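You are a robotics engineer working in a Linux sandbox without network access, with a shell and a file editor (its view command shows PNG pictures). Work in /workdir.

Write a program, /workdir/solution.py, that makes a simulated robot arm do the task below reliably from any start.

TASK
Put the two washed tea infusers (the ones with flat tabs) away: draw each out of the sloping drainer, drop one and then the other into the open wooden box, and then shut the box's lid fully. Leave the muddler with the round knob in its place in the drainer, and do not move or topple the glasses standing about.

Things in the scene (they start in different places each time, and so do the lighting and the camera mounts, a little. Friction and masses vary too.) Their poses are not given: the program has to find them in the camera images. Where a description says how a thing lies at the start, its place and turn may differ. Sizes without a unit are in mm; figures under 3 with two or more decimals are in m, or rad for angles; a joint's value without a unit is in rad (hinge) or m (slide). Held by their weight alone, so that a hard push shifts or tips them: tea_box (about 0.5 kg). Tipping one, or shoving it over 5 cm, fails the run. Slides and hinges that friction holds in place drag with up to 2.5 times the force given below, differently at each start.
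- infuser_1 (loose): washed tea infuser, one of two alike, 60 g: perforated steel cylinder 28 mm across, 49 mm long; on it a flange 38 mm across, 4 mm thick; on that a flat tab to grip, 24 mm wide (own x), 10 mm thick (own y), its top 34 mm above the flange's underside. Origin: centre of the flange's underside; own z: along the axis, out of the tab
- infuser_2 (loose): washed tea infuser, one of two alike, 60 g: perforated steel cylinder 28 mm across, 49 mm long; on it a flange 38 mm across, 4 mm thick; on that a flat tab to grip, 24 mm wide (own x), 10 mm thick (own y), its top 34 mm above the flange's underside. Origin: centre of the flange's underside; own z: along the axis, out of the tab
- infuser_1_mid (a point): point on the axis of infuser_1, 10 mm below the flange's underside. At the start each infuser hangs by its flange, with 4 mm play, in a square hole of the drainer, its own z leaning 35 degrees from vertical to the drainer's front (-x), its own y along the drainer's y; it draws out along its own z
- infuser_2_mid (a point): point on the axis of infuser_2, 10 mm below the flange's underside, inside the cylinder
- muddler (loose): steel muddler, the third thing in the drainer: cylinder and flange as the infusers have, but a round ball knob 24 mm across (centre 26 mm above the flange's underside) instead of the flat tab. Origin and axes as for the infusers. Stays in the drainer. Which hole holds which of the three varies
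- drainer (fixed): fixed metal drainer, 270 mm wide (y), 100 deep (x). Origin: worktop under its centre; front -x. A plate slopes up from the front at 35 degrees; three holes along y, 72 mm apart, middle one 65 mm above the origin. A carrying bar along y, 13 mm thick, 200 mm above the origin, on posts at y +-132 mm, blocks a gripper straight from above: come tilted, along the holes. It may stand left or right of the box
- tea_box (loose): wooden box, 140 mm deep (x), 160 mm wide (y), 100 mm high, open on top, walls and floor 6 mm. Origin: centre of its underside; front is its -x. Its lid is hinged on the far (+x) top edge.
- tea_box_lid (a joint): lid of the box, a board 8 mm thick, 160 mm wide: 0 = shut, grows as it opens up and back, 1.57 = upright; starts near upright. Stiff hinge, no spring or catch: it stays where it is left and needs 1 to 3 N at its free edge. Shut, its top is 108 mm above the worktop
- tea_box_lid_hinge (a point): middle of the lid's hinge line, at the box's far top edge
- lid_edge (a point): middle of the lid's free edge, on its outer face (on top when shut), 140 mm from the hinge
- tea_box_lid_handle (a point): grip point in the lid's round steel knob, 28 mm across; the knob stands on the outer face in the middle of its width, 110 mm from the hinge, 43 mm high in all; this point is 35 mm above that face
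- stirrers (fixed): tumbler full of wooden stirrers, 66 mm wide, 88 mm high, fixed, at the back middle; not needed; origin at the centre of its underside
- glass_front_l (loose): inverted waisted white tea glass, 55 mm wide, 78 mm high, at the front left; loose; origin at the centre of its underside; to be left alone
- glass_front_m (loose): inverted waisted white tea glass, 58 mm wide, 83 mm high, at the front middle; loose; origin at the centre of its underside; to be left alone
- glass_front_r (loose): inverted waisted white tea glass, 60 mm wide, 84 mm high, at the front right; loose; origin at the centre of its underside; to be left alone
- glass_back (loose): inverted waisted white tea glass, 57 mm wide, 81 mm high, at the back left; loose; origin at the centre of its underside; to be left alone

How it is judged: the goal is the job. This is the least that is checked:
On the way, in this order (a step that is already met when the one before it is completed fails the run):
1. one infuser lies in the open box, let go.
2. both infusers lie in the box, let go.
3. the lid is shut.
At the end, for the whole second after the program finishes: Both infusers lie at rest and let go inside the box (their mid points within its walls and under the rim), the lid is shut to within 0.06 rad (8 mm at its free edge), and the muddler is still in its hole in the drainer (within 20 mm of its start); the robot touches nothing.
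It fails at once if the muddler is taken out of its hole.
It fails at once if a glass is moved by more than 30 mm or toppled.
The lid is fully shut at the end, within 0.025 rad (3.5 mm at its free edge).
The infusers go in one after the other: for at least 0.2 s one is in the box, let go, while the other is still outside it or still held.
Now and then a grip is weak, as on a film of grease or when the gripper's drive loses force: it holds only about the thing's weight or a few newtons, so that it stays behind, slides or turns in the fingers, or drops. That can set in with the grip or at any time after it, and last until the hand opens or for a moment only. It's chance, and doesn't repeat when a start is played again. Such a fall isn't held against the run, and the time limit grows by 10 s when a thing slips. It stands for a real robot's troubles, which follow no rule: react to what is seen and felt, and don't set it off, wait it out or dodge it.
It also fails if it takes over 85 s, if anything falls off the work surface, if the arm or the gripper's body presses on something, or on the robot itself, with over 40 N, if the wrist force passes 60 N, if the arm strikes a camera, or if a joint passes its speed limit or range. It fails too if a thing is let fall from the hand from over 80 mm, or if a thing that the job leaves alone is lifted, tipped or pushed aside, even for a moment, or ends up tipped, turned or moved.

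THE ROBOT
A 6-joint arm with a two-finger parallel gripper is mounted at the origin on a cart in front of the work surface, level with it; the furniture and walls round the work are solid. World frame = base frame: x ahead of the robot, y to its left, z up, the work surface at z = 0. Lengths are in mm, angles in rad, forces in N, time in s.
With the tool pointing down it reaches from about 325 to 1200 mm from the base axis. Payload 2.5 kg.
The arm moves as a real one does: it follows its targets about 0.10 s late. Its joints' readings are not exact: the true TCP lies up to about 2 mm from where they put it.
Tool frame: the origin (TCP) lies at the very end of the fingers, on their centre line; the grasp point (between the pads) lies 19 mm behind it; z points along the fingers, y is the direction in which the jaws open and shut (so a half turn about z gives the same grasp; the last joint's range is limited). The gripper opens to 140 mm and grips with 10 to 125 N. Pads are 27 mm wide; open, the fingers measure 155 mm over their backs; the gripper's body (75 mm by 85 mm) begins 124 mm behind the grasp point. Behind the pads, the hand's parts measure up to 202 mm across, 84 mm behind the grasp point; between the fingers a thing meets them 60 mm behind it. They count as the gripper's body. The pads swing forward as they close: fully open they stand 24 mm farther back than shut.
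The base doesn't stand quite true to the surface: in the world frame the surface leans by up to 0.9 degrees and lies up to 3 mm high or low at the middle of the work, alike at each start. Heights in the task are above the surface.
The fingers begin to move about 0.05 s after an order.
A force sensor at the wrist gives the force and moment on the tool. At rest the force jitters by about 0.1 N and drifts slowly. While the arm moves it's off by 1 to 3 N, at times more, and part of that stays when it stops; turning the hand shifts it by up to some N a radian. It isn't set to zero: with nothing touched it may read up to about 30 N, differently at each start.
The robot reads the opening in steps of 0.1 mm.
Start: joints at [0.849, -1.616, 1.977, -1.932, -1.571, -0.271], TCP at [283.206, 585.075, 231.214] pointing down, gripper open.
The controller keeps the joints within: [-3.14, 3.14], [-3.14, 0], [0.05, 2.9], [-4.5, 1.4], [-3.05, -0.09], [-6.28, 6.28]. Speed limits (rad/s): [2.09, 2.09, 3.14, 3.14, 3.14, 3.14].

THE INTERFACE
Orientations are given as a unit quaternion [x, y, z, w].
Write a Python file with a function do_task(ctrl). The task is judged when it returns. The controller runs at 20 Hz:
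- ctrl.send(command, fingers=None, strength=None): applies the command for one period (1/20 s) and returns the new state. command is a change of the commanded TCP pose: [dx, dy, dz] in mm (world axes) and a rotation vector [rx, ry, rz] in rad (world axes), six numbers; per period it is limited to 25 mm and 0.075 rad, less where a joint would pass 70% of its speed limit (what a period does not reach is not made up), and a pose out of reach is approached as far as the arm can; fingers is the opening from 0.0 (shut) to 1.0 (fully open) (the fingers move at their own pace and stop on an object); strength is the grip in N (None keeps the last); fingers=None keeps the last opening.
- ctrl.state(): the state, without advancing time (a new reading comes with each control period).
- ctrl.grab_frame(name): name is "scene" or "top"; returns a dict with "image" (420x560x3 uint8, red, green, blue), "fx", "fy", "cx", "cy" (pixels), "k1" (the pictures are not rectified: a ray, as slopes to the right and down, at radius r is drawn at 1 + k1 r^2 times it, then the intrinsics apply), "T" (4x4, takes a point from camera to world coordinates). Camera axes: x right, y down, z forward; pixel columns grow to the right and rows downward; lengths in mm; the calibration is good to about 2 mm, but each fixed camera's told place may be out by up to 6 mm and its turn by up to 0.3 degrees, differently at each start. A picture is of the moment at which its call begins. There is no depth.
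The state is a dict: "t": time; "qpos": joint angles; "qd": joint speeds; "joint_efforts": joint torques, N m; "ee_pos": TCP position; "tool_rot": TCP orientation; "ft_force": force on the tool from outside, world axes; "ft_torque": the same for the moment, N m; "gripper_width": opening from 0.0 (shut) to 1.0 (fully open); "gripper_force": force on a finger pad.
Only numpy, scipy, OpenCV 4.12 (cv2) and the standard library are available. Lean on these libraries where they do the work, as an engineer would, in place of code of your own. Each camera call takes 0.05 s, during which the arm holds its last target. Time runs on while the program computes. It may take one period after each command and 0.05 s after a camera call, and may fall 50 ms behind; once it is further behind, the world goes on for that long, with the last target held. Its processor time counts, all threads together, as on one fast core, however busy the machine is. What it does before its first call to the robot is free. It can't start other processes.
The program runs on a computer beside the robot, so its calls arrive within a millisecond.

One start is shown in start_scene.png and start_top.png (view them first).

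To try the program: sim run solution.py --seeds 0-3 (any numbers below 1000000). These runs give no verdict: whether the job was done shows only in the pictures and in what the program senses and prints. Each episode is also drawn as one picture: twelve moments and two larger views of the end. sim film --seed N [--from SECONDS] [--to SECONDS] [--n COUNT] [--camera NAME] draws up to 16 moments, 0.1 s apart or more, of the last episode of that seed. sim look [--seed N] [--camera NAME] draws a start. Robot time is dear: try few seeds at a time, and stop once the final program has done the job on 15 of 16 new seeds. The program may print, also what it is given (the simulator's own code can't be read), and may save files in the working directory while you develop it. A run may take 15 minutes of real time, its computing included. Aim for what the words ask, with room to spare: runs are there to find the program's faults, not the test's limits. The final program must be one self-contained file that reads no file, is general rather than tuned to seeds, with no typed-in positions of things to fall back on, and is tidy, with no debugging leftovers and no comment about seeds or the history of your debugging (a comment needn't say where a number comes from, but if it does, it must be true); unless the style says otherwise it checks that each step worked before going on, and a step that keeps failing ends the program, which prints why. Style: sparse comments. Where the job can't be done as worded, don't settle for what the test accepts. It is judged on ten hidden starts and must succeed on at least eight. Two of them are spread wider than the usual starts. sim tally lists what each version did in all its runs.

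View /workdir/start_scene.png

View /workdir/start_top.png

```bash
cd /workdir; ls -la; sim --help; sim run --help; sim look --help; sim film --help; nproc; python3 -c "import cv2,scipy,numpy;print(cv2.__version__,scipy.__version__,numpy.__version__)"; python3 -c "import matplotlib"
```

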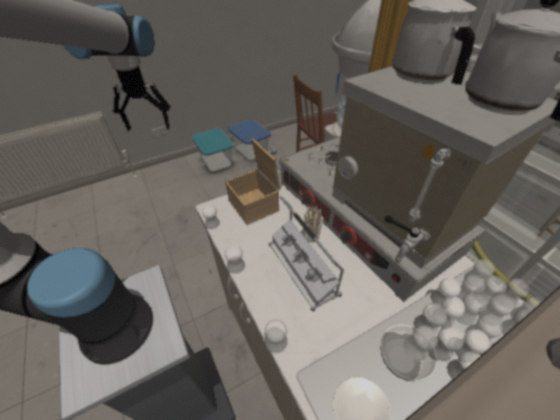

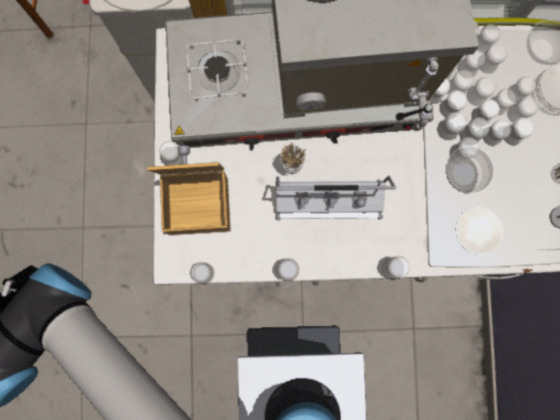

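```text
total 652
drwxr-xr-x  3 agent agent   4096 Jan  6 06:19 .
drwxr-xr-x 23 root  root    4096 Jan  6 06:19 ..
drwxr-xr-x  2 agent agent   4096 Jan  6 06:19 pics
-rw-r--r--  1 agent agent 306931 Jan  1  1970 start_scene.png
-rw-r--r--  1 agent agent 346872 Jan  1  1970 start_top.png
usage: sim [-h] {run,look,film,tally} ...

positional arguments:
  {run,look,film,tally}

options:
  -h, --help            show this help message and exit
usage: sim run [-h] [--seeds SEEDS] [--film] program

positional arguments:
  program

options:
  -h, --help     show this help message and exit
  --seeds SEEDS
  --film
usage: sim look [-h] [--seed SEED] [--camera CAMERA]

options:
  -h, --help       show this help message and exit
  --seed SEED
  --camera CAMERA
usage: sim film [-h] [--seed SEED] [--from START] [--to STOP] [--n N]
                [--camera CAMERA]

options:
  -h, --help       show this help message and exit
  --seed SEED
  --from START
  --to STOP
  --n N
  --camera CAMERA
4
4.12.0 1.16.1 2.3.5
Traceback (most recent call last):
  File "<string>", line 1, in <module>
    import matplotlib
ModuleNotFoundError: No module named 'matplotlib'
```

```bash
cd /workdir; mkdir -p data; cat > cap.py <<'E'
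import pickle, os, glob, numpy as np
def do_task(ctrl):
    s=ctrl.state()
    d={'state':s,'top':[ctrl.grab_frame('top') for _ in range(4)],'scene':[ctrl.grab_frame('scene') for _ in range(4)]}
    n=len(glob.glob('/workdir/data/c*.pkl'))
    pickle.dump(d,open('/workdir/data/c%02d.pkl'%n,'wb'))
    print(n,s)
    for k in('top','scene'): print({a:b for a,b in d[k][0].items() if a!='image'})
E
sim run cap.py --seeds 0-1; ls data pics
```

```text
seed 0: ran (1.7 s)
  peaks (forces smoothed over 0.04 s; joint_speed as a share of its limit): {'wrist_N': 0.03, 'joint_speed': 0.0}
  printed:
    1 {'t': 0.0, 'qpos': array([ 0.84898332, -1.61630907,  1.97743184, -1.93189376, -1.57079975,
           -0.27104341]), 'qd': array([ 4.64454232e-04, -2.49691700e-04, -9.40469252e-04, -4.69867914e-04,
           -1.01771464e-03, -8.97907404e-05]), 'joint_efforts': array([-2.89300421e-01, -3.96231405e+01, -4.48240195e+01, -4.29124381e+00,
           -6.00952097e-04,  7.29608072e-03]), 'ee_pos': array([283.20212302, 585.05458178, 231.19771511]), 'tool_rot': array([ 8.47248012e-01,  5.31197521e-01, -1.16576657e-05,  5.25084942e-06]), 'ft_force': array([ 2.24224603,  4.14388993, -6.93044483]), 'ft_torque': array([ 0.09688914, -0.12753128, -0.04393574]), 'gripper_force': 0.0, 'gripper_width': 0.9999999999999998}
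    {'fx': 572.3498743168257, 'fy': 572.3498743168257, 'cx': 279.73463034803336, 'cy': 200.19877872423, 'k1': -0.11092416374585765, 'T': array([[ 2.66000733e-03, -9.89518603e-01,  1.44380952e-01,
             3.41173876e+02],
           [-9.99948641e-01, -4.04400334e-03, -9.29309441e-03,
             6.46381695e+01],
           [ 9.77956685e-03, -1.44348817e-01, -9.89478539e-01,
             1.45757971e+03],
           [ 0.00000000e+00,  0.00000000e+00,  0.00000000e+00,
             1.00000000e+00]])}
    {'fx': 286.42274213673136, 'fy': 286.42274213673136, 'cx': 276.494584278608, 'cy': 209.96684010043091, 'k1': -0.03058372665962143, 'T': array([[ 8.86389456e-01, -3.37839178e-01,  3.16509751e-01,
             2.38876290e+02],
           [-4.62196726e-01, -6.07084754e-01,  6.46391745e-01,
            -5.17467243e+02],
           [-2.62282111e-02, -7.19244598e-01, -6.94261687e-01,
             7.37543662e+02],
           [ 0.00000000e+00,  0.00000000e+00,  0.00000000e+00,
             1.00000000e+00]])}
seed 1: ran (1.7 s)
  peaks (forces smoothed over 0.04 s; joint_speed as a share of its limit): {'wrist_N': 0.03, 'joint_speed': 0.0}
  printed:
    0 {'t': 0.0, 'qpos': array([ 0.84900351, -1.61629056,  1.97740368, -1.93191386, -1.57079404,
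           -0.27099   ]), 'qd': array([-0.00018663,  0.00020928, -0.0008016 , -0.0001172 ,  0.00079405,
            0.00073173]), 'joint_efforts': array([-2.85343483e-01, -3.96470680e+01, -4.48149884e+01, -4.28853398e+00,
            1.95627224e-02,  1.69894962e-02]), 'ee_pos': array([283.20462634, 585.07967814, 231.20695946]), 'tool_rot': array([ 8.47256835e-01,  5.31183448e-01,  1.79072746e-06, -1.72296500e-06]), 'ft_force': array([ 0.57131315, -4.06863798, -1.79029664]), 'ft_torque': array([-0.03373089,  0.02356112, -0.04986468]), 'gripper_force': 0.0, 'gripper_width': 0.9999999999999998}
    {'fx': 572.3498743168257, 'fy': 572.3498743168257, 'cx': 279.73463034803336, 'cy': 200.19877872423, 'k1': -0.11092416374585765, 'T': array([[-1.91215558e-02, -9.92589283e-01,  1.20003671e-01,
             3.40923554e+02],
           [-9.99744925e-01,  1.75391300e-02, -1.42289477e-02,
             5.39134485e+01],
           [ 1.20187410e-02, -1.20245141e-01, -9.92671474e-01,
             1.45317964e+03],
           [ 0.00000000e+00,  0.00000000e+00,  0.00000000e+00,
             1.00000000e+00]])}
    {'fx': 286.42274213673136, 'fy': 286.42274213673136, 'cx': 276.494584278608, 'cy': 209.96684010043091, 'k1': -0.03058372665962143, 'T': array([[ 8.83888304e-01, -3.25172060e-01,  3.36161565e-01,
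             2.55062637e+02],
           [-4.67683744e-01, -6.08892124e-01,  6.40720140e-01,
            -4.99062813e+02],
           [-3.65815882e-03, -7.23542337e-01, -6.90270313e-01,
             7.39974771e+02],
           [ 0.00000000e+00,  0.00000000e+00,  0.00000000e+00,
             1.00000000e+00]])}
2 run
data:
c00.pkl
c01.pkl

pics:
```

```bash
cd /workdir; mv data/c01.pkl data/s0.pkl; mv data/c00.pkl data/s1.pkl; cat > cap.py <<'E'
import pickle, numpy as np
def do_task(ctrl):
    s=ctrl.state()
    d={'state':s,'top':[ctrl.grab_frame('top') for _ in range(4)],'scene':[ctrl.grab_frame('scene') for _ in range(4)]}
    n='%d'%(d['top'][0]['T'][0,3]*1e4)
    pickle.dump(d,open('/workdir/data/t%s.pkl'%n,'wb'))
    print('ID',n)
E
cat > ren.py <<'E'
import sys,re,os,glob
seed=None
for l in sys.stdin:
    print(l,end='')
    m=re.match(r'seed (\d+)',l)
    if m: seed=m.group(1)
    m=re.search(r'ID (\d+)',l)
    if m:
        for f in glob.glob('data/t%s*'%m.group(1)): os.rename(f,f.replace('t'+m.group(1),'s'+seed))
E
sim run cap.py --seeds 2-11 | python3 ren.py >/dev/null; ls data
cat > v.py <<'E'
import pickle,cv2,numpy as np
ims=[];ims2=[]
for i in range(12):
    d=pickle.load(open(f'data/s{i}.pkl','rb'))
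    ims.append(d['top'][0]['image'][60:320,80:500,::-1]); ims2.append(d['scene'][0]['image'][110:370,130:430,::-1])
    if i<3: print(np.std([f['image'].astype(float) for f in d['top']],axis=0,ddof=1).mean(),np.std([f['image'].astype(float) for f in d['scene']],axis=0,ddof=1).mean())
cv2.imwrite('a.png',np.vstack([np.hstack(ims[i*4:i*4+4]) for i in range(3)]))
cv2.imwrite('b.png',cv2.resize(np.vstack([np.hstack(ims2[i*4:i*4+4]) for i in range(3)]),None,fx=1.5,fy=1.5,interpolation=cv2.INTER_CUBIC))
E
python3 v.py
```

View /workdir/a.png

View /workdir/b.png

```text
s0.pkl
s1.pkl
s10.pkl
s11.pkl
s2.pkl
s3.pkl
s4.pkl
s5.pkl
s6.pkl
s7.pkl
s8.pkl
s9.pkl
1.5553893446386693 0.8905878828268822
1.5856318492900148 0.8996619549776077
1.5525787717675656 0.924173018047595
```

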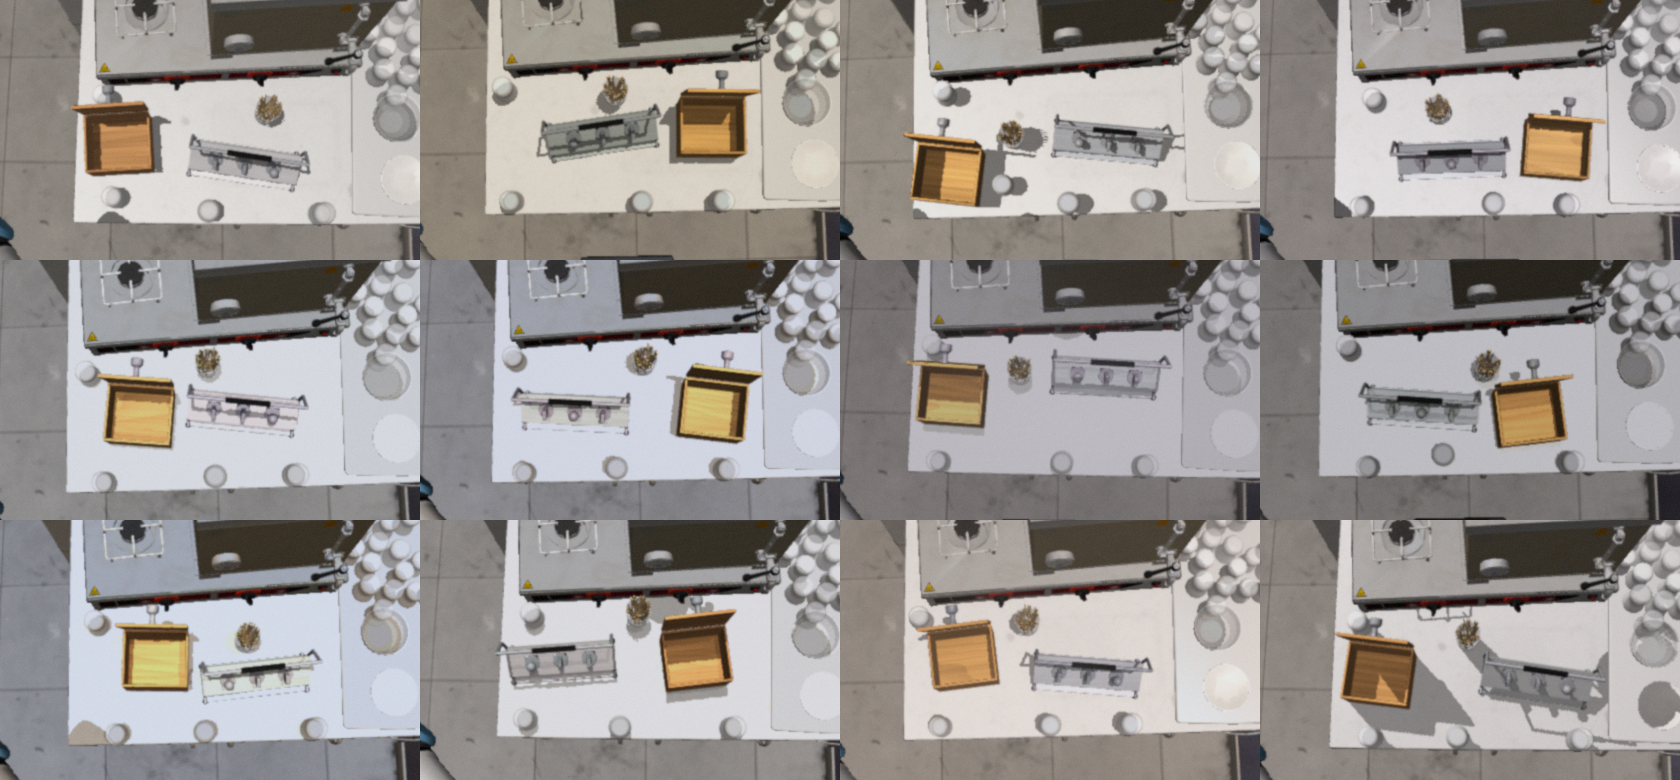

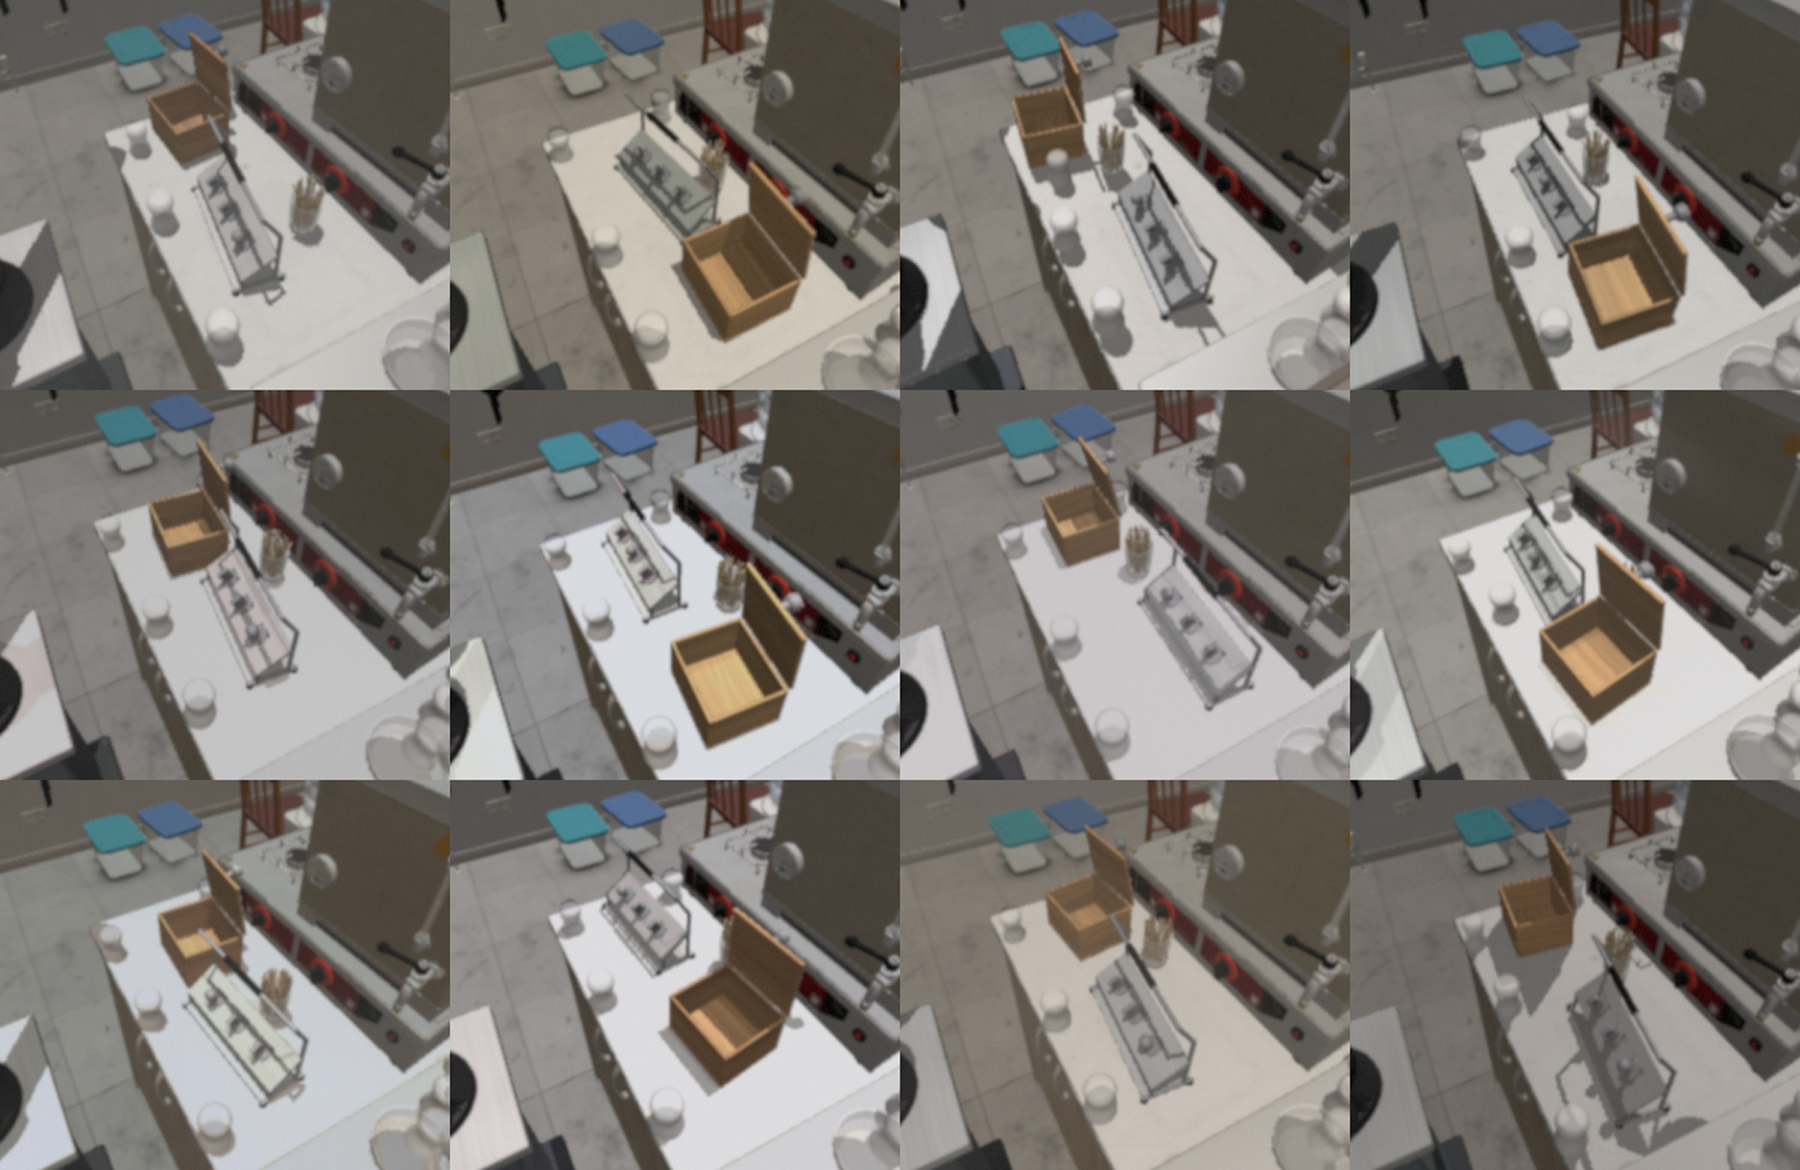

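```bash
cd /workdir; cat > common.py <<'E'
import pickle,cv2,numpy as np
def load(i):
    d=pickle.load(open(f'data/s{i}.pkl','rb'))
    out={}
    for k in('top','scene'):
        f=dict(d[k][0]); f['image']=np.mean([g['image'] for g in d[k]],axis=0).astype(np.float32); out[k]=f
    return out
def proj(f,P):
    P=np.asarray(P,float);T=f['T'];c=(P-T[:3,3])@T[:3,:3]
    s=c[...,:2]/c[...,2:];s=s*(1+f['k1']*(s**2).sum(-1,keepdims=True))
    return s*[f['fx'],f['fy']]+[f['cx'],f['cy']]
def ray(f,uv):
    d=(np.asarray(uv,float)-[f['cx'],f['cy']])/[f['fx'],f['fy']];s=d.copy()
    for _ in range(10): s=d/(1+f['k1']*(s**2).sum(-1,keepdims=True))
    return np.concatenate([s,np.ones_like(s[...,:1])],-1)@f['T'][:3,:3].T
def onz(f,uv,z):
    r=ray(f,uv);o=f['T'][:3,3];return o+r*((z-o[2])/r[...,2:])
def tile(ims,n): 
    while len(ims)%n: ims.append(ims[0]*0)
    return np.vstack([np.hstack(ims[i:i+n]) for i in range(0,len(ims),n)])
E
cat > v.py <<'E'
from common import *
c={0:(245,160),1:(180,132),4:(245,152),6:(270,113),9:(140,140),11:(283,162)}
ims=[]
for i,(x,y) in c.items():
    im=load(i)['top']['image'][y+60-40:y+60+40,x+80-75:x+80+75,::-1]
    ims.append(cv2.resize(im,None,fx=6,fy=6,interpolation=cv2.INTER_CUBIC))
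cv2.imwrite('a.png',tile(ims,2))
E
python3 v.py
```

View /workdir/a.png

```text
[ WARN:0@2.573] global loadsave.cpp:1063 imwrite_ Unsupported depth image for selected encoder is fallbacked to CV_8U.
```

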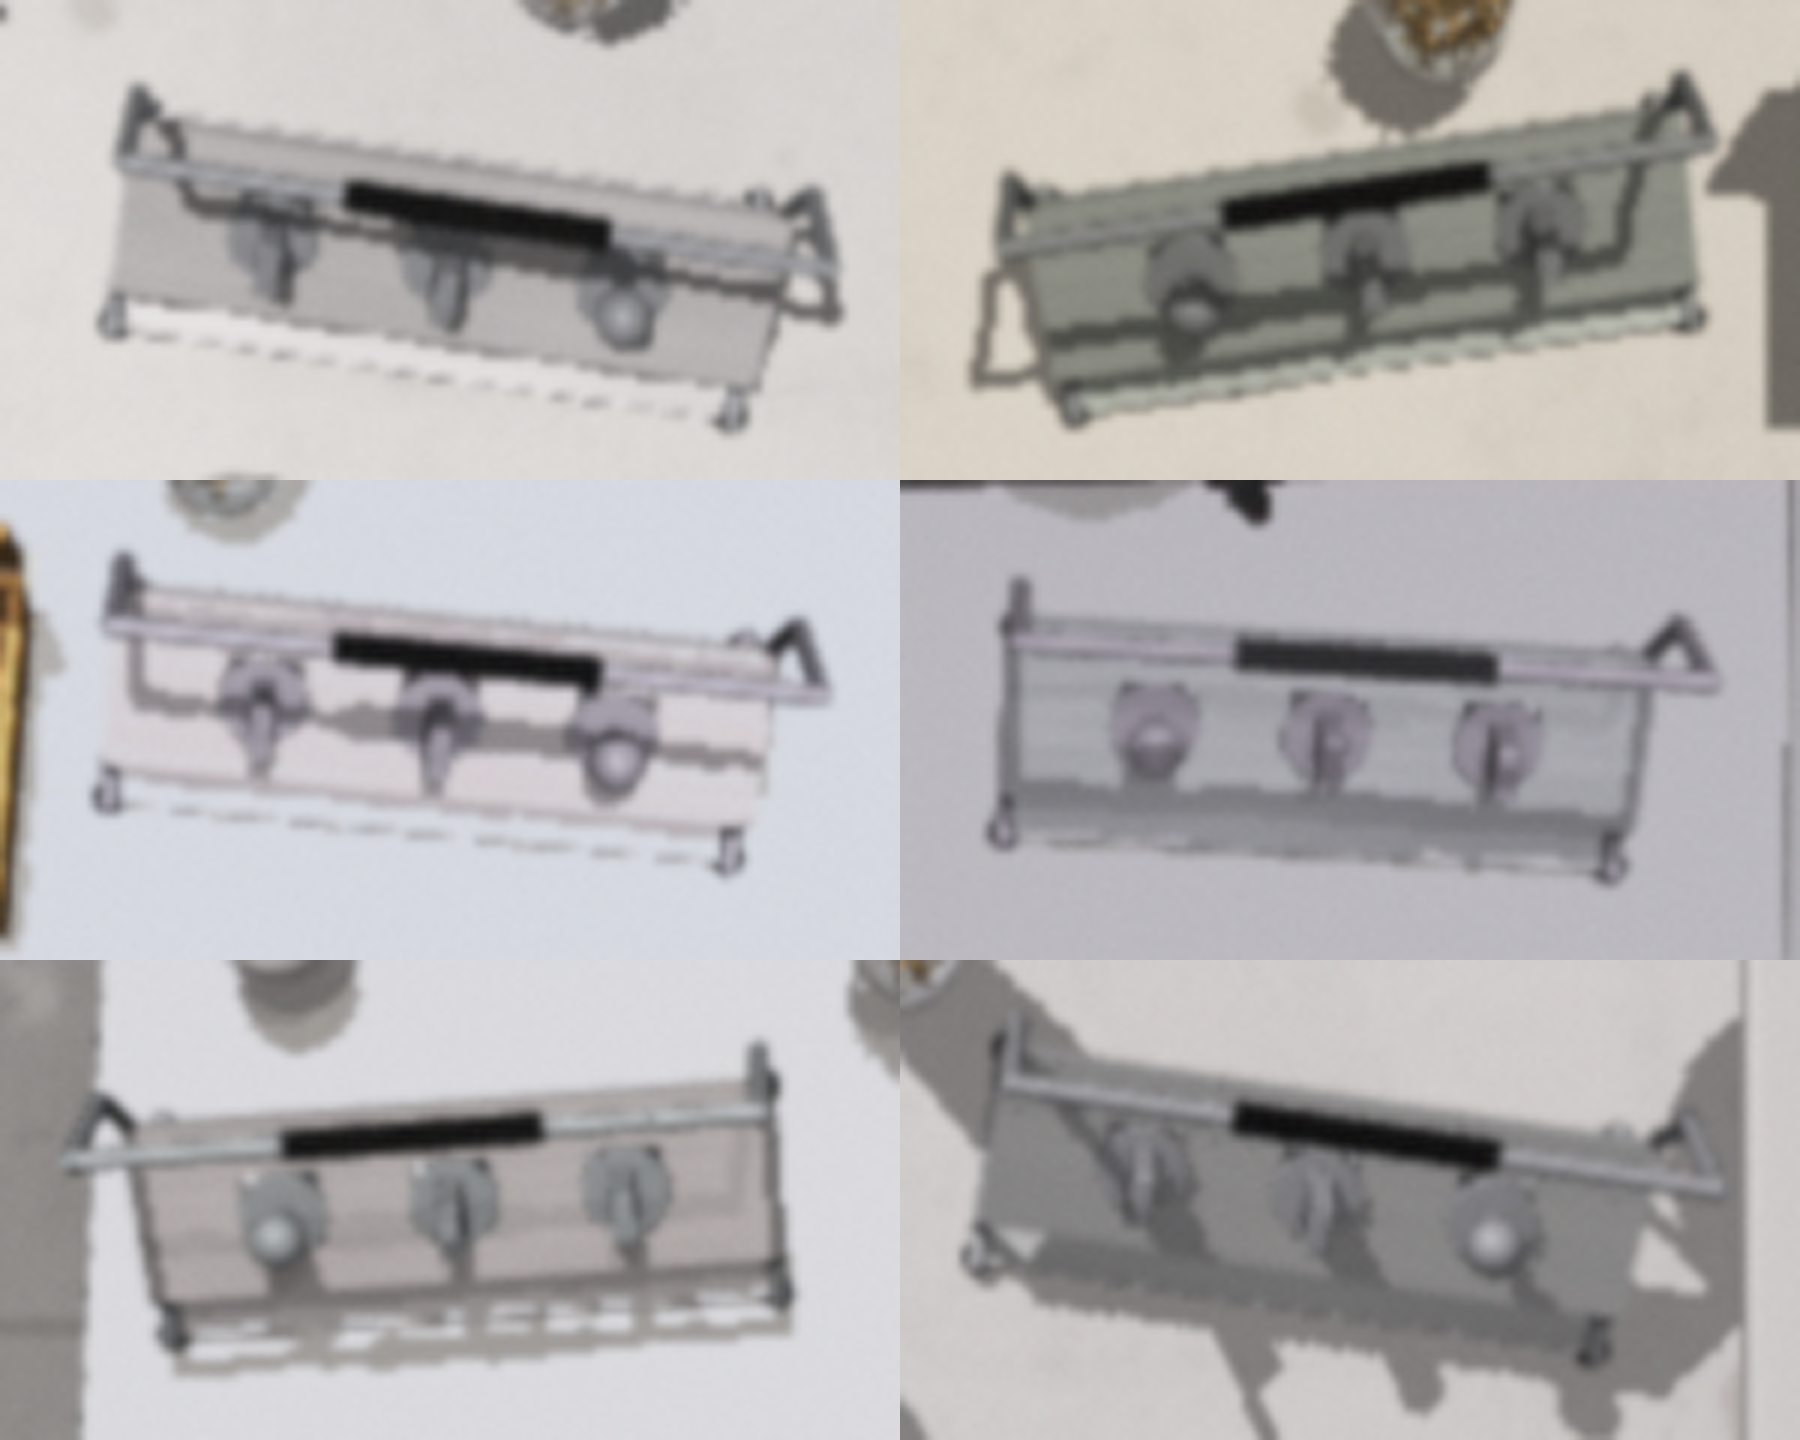

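```bash
cd /workdir; sim look --seed 9 --camera top; sim look --seed 9 --camera scene; sim look --seed 9; ls -la pics; cat > v.py <<'E'
from common import *
d=load(9)
a=cv2.resize(d['top']['image'][0:260,200:480,::-1],None,fx=4,fy=4,interpolation=cv2.INTER_CUBIC)
b=cv2.resize(d['scene']['image'][80:340,240:480,::-1],None,fx=4,fy=4,interpolation=cv2.INTER_CUBIC)
cv2.imwrite('a.png',np.hstack([a,b]).clip(0,255).astype('u1'))
E
python3 v.py
```

View /workdir/a.png

```text
picture: /workdir/pics/look_1.png
picture: /workdir/pics/look_2.png
picture: /workdir/pics/look_3.png
total 976
drwxr-xr-x 2 agent agent   4096 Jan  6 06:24 .
drwxr-xr-x 4 agent agent   4096 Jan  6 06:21 ..
-rw-r--r-- 1 agent agent 349278 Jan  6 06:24 look_1.png
-rw-r--r-- 1 agent agent 316328 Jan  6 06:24 look_2.png
-rw-r--r-- 1 agent agent 316328 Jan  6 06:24 look_3.png
```

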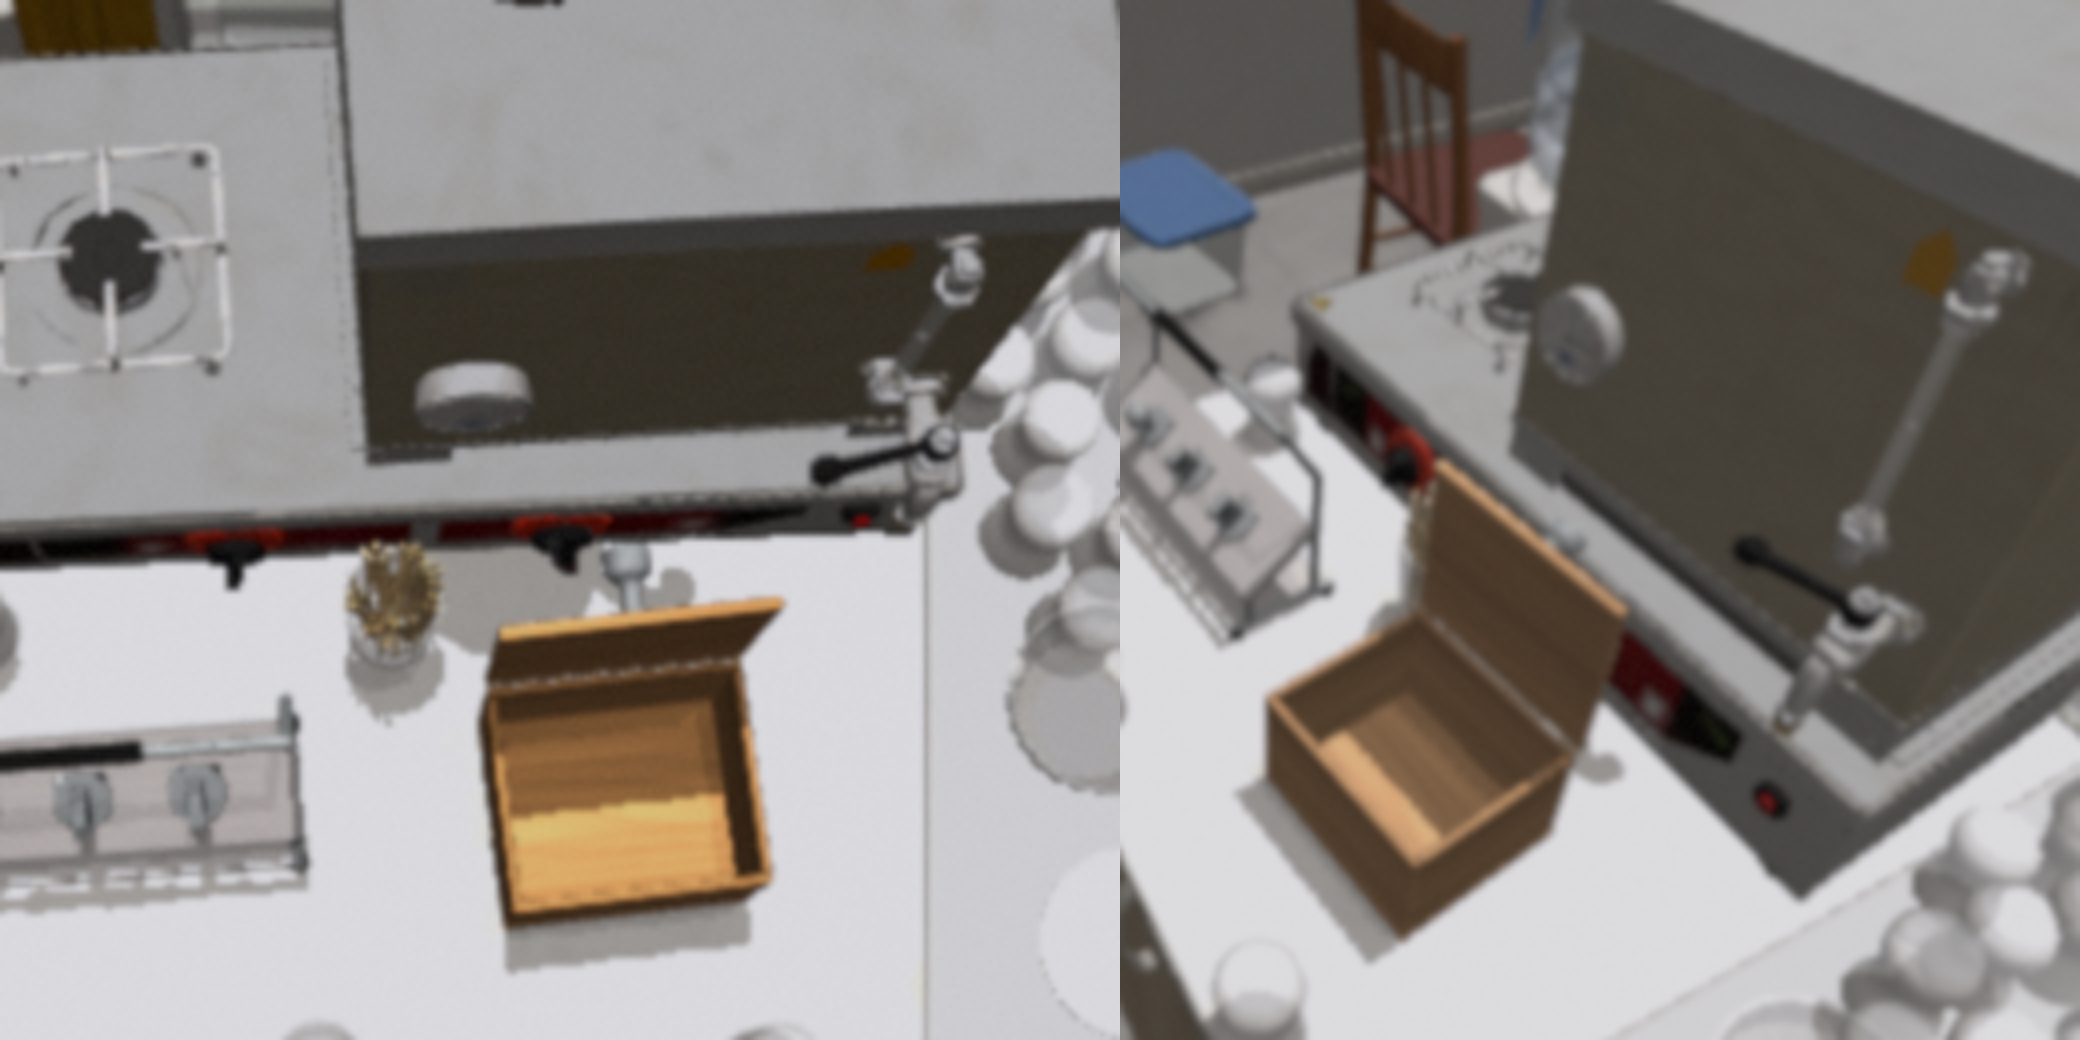

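```bash
cd /workdir; cat >> common.py <<'E'
def tri(d,a,b):
    A=[];B=[]
    for k,uv in(('top',a),('scene',b)):
        r=ray(d[k],uv);r/=np.linalg.norm(r);M=np.eye(3)-np.outer(r,r);A.append(M);B.append(M@d[k]['T'][:3,3])
    p,res,*_=np.linalg.lstsq(np.vstack(A),np.hstack(B),rcond=None);return p.round(1),np.sqrt(res).round(1)
E
cat > v.py <<'E'
from common import *
d=load(9)
t=lambda x,y:((x+.5)/4-.5+200,(y+.5)/4-.5); s=lambda x,y:((x-1120+.5)/4-.5+240,(y+.5)/4-.5+80)
for n,a,b in [('dial',(472,412),(1572,338)),('urnbl',(368,450),(1515,440)),('urn tl',(360,268),(1585,35)),('tapball',(825,470),(1750,550)),('tap',(940,440),(1865,605)),('spout',(900,522),(1785,725)),('lidR',(782,603),(1622,610)),('lidL',(502,634),(1442,465)),('fr',(772,880),(1418,865)),('fl',(510,918),(1270,698)),('stove',(908,532),(1800,897))]:
    print(n,tri(d,t(*a),s(*b)))
ims=[];ims2=[]
for i in range(12):
    d=load(i)
    for k,L,sl in(('top',ims,np.s_[60:320,80:500]),('scene',ims2,np.s_[110:370,130:430])):
        im=d[k]['image'][sl]; r,g,b=im.transpose(2,0,1)
        L.append(np.clip((r-b)/(r+b+10)*500,0,255))
cv2.imwrite('a.png',np.vstack([tile(ims,4),np.pad(tile(ims2,4),((0,0),(0,480)))]).astype('u1'))
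E
python3 v.py
```

View /workdir/a.png

```text
dial (array([713.6, -23.6, 289.9]), array([4.3]))
urnbl (array([734.3,  31.2, 151.5]), array([6.5]))
urn tl (array([727.2,  37.1, 467.5]), array([1.6]))
tapball (array([ 688.5, -217.8,  274.4]), array([4.4]))
tap (array([ 705.5, -281.1,  281.1]), array([3.1]))
spout (array([ 686.1, -281.8,  186.3]), array([2.6]))
lidR (array([ 621. , -198.8,  240.7]), array([5.1]))
lidL (array([602. , -43.2, 238.7]), array([4.9]))
fr (array([ 483.1, -218. ,   98.5]), array([5.1]))
fl (array([461.7, -59.8,  94. ]), array([1.1]))
stove (array([ 726.3, -328.6,   19.9]), array([4.5]))
```

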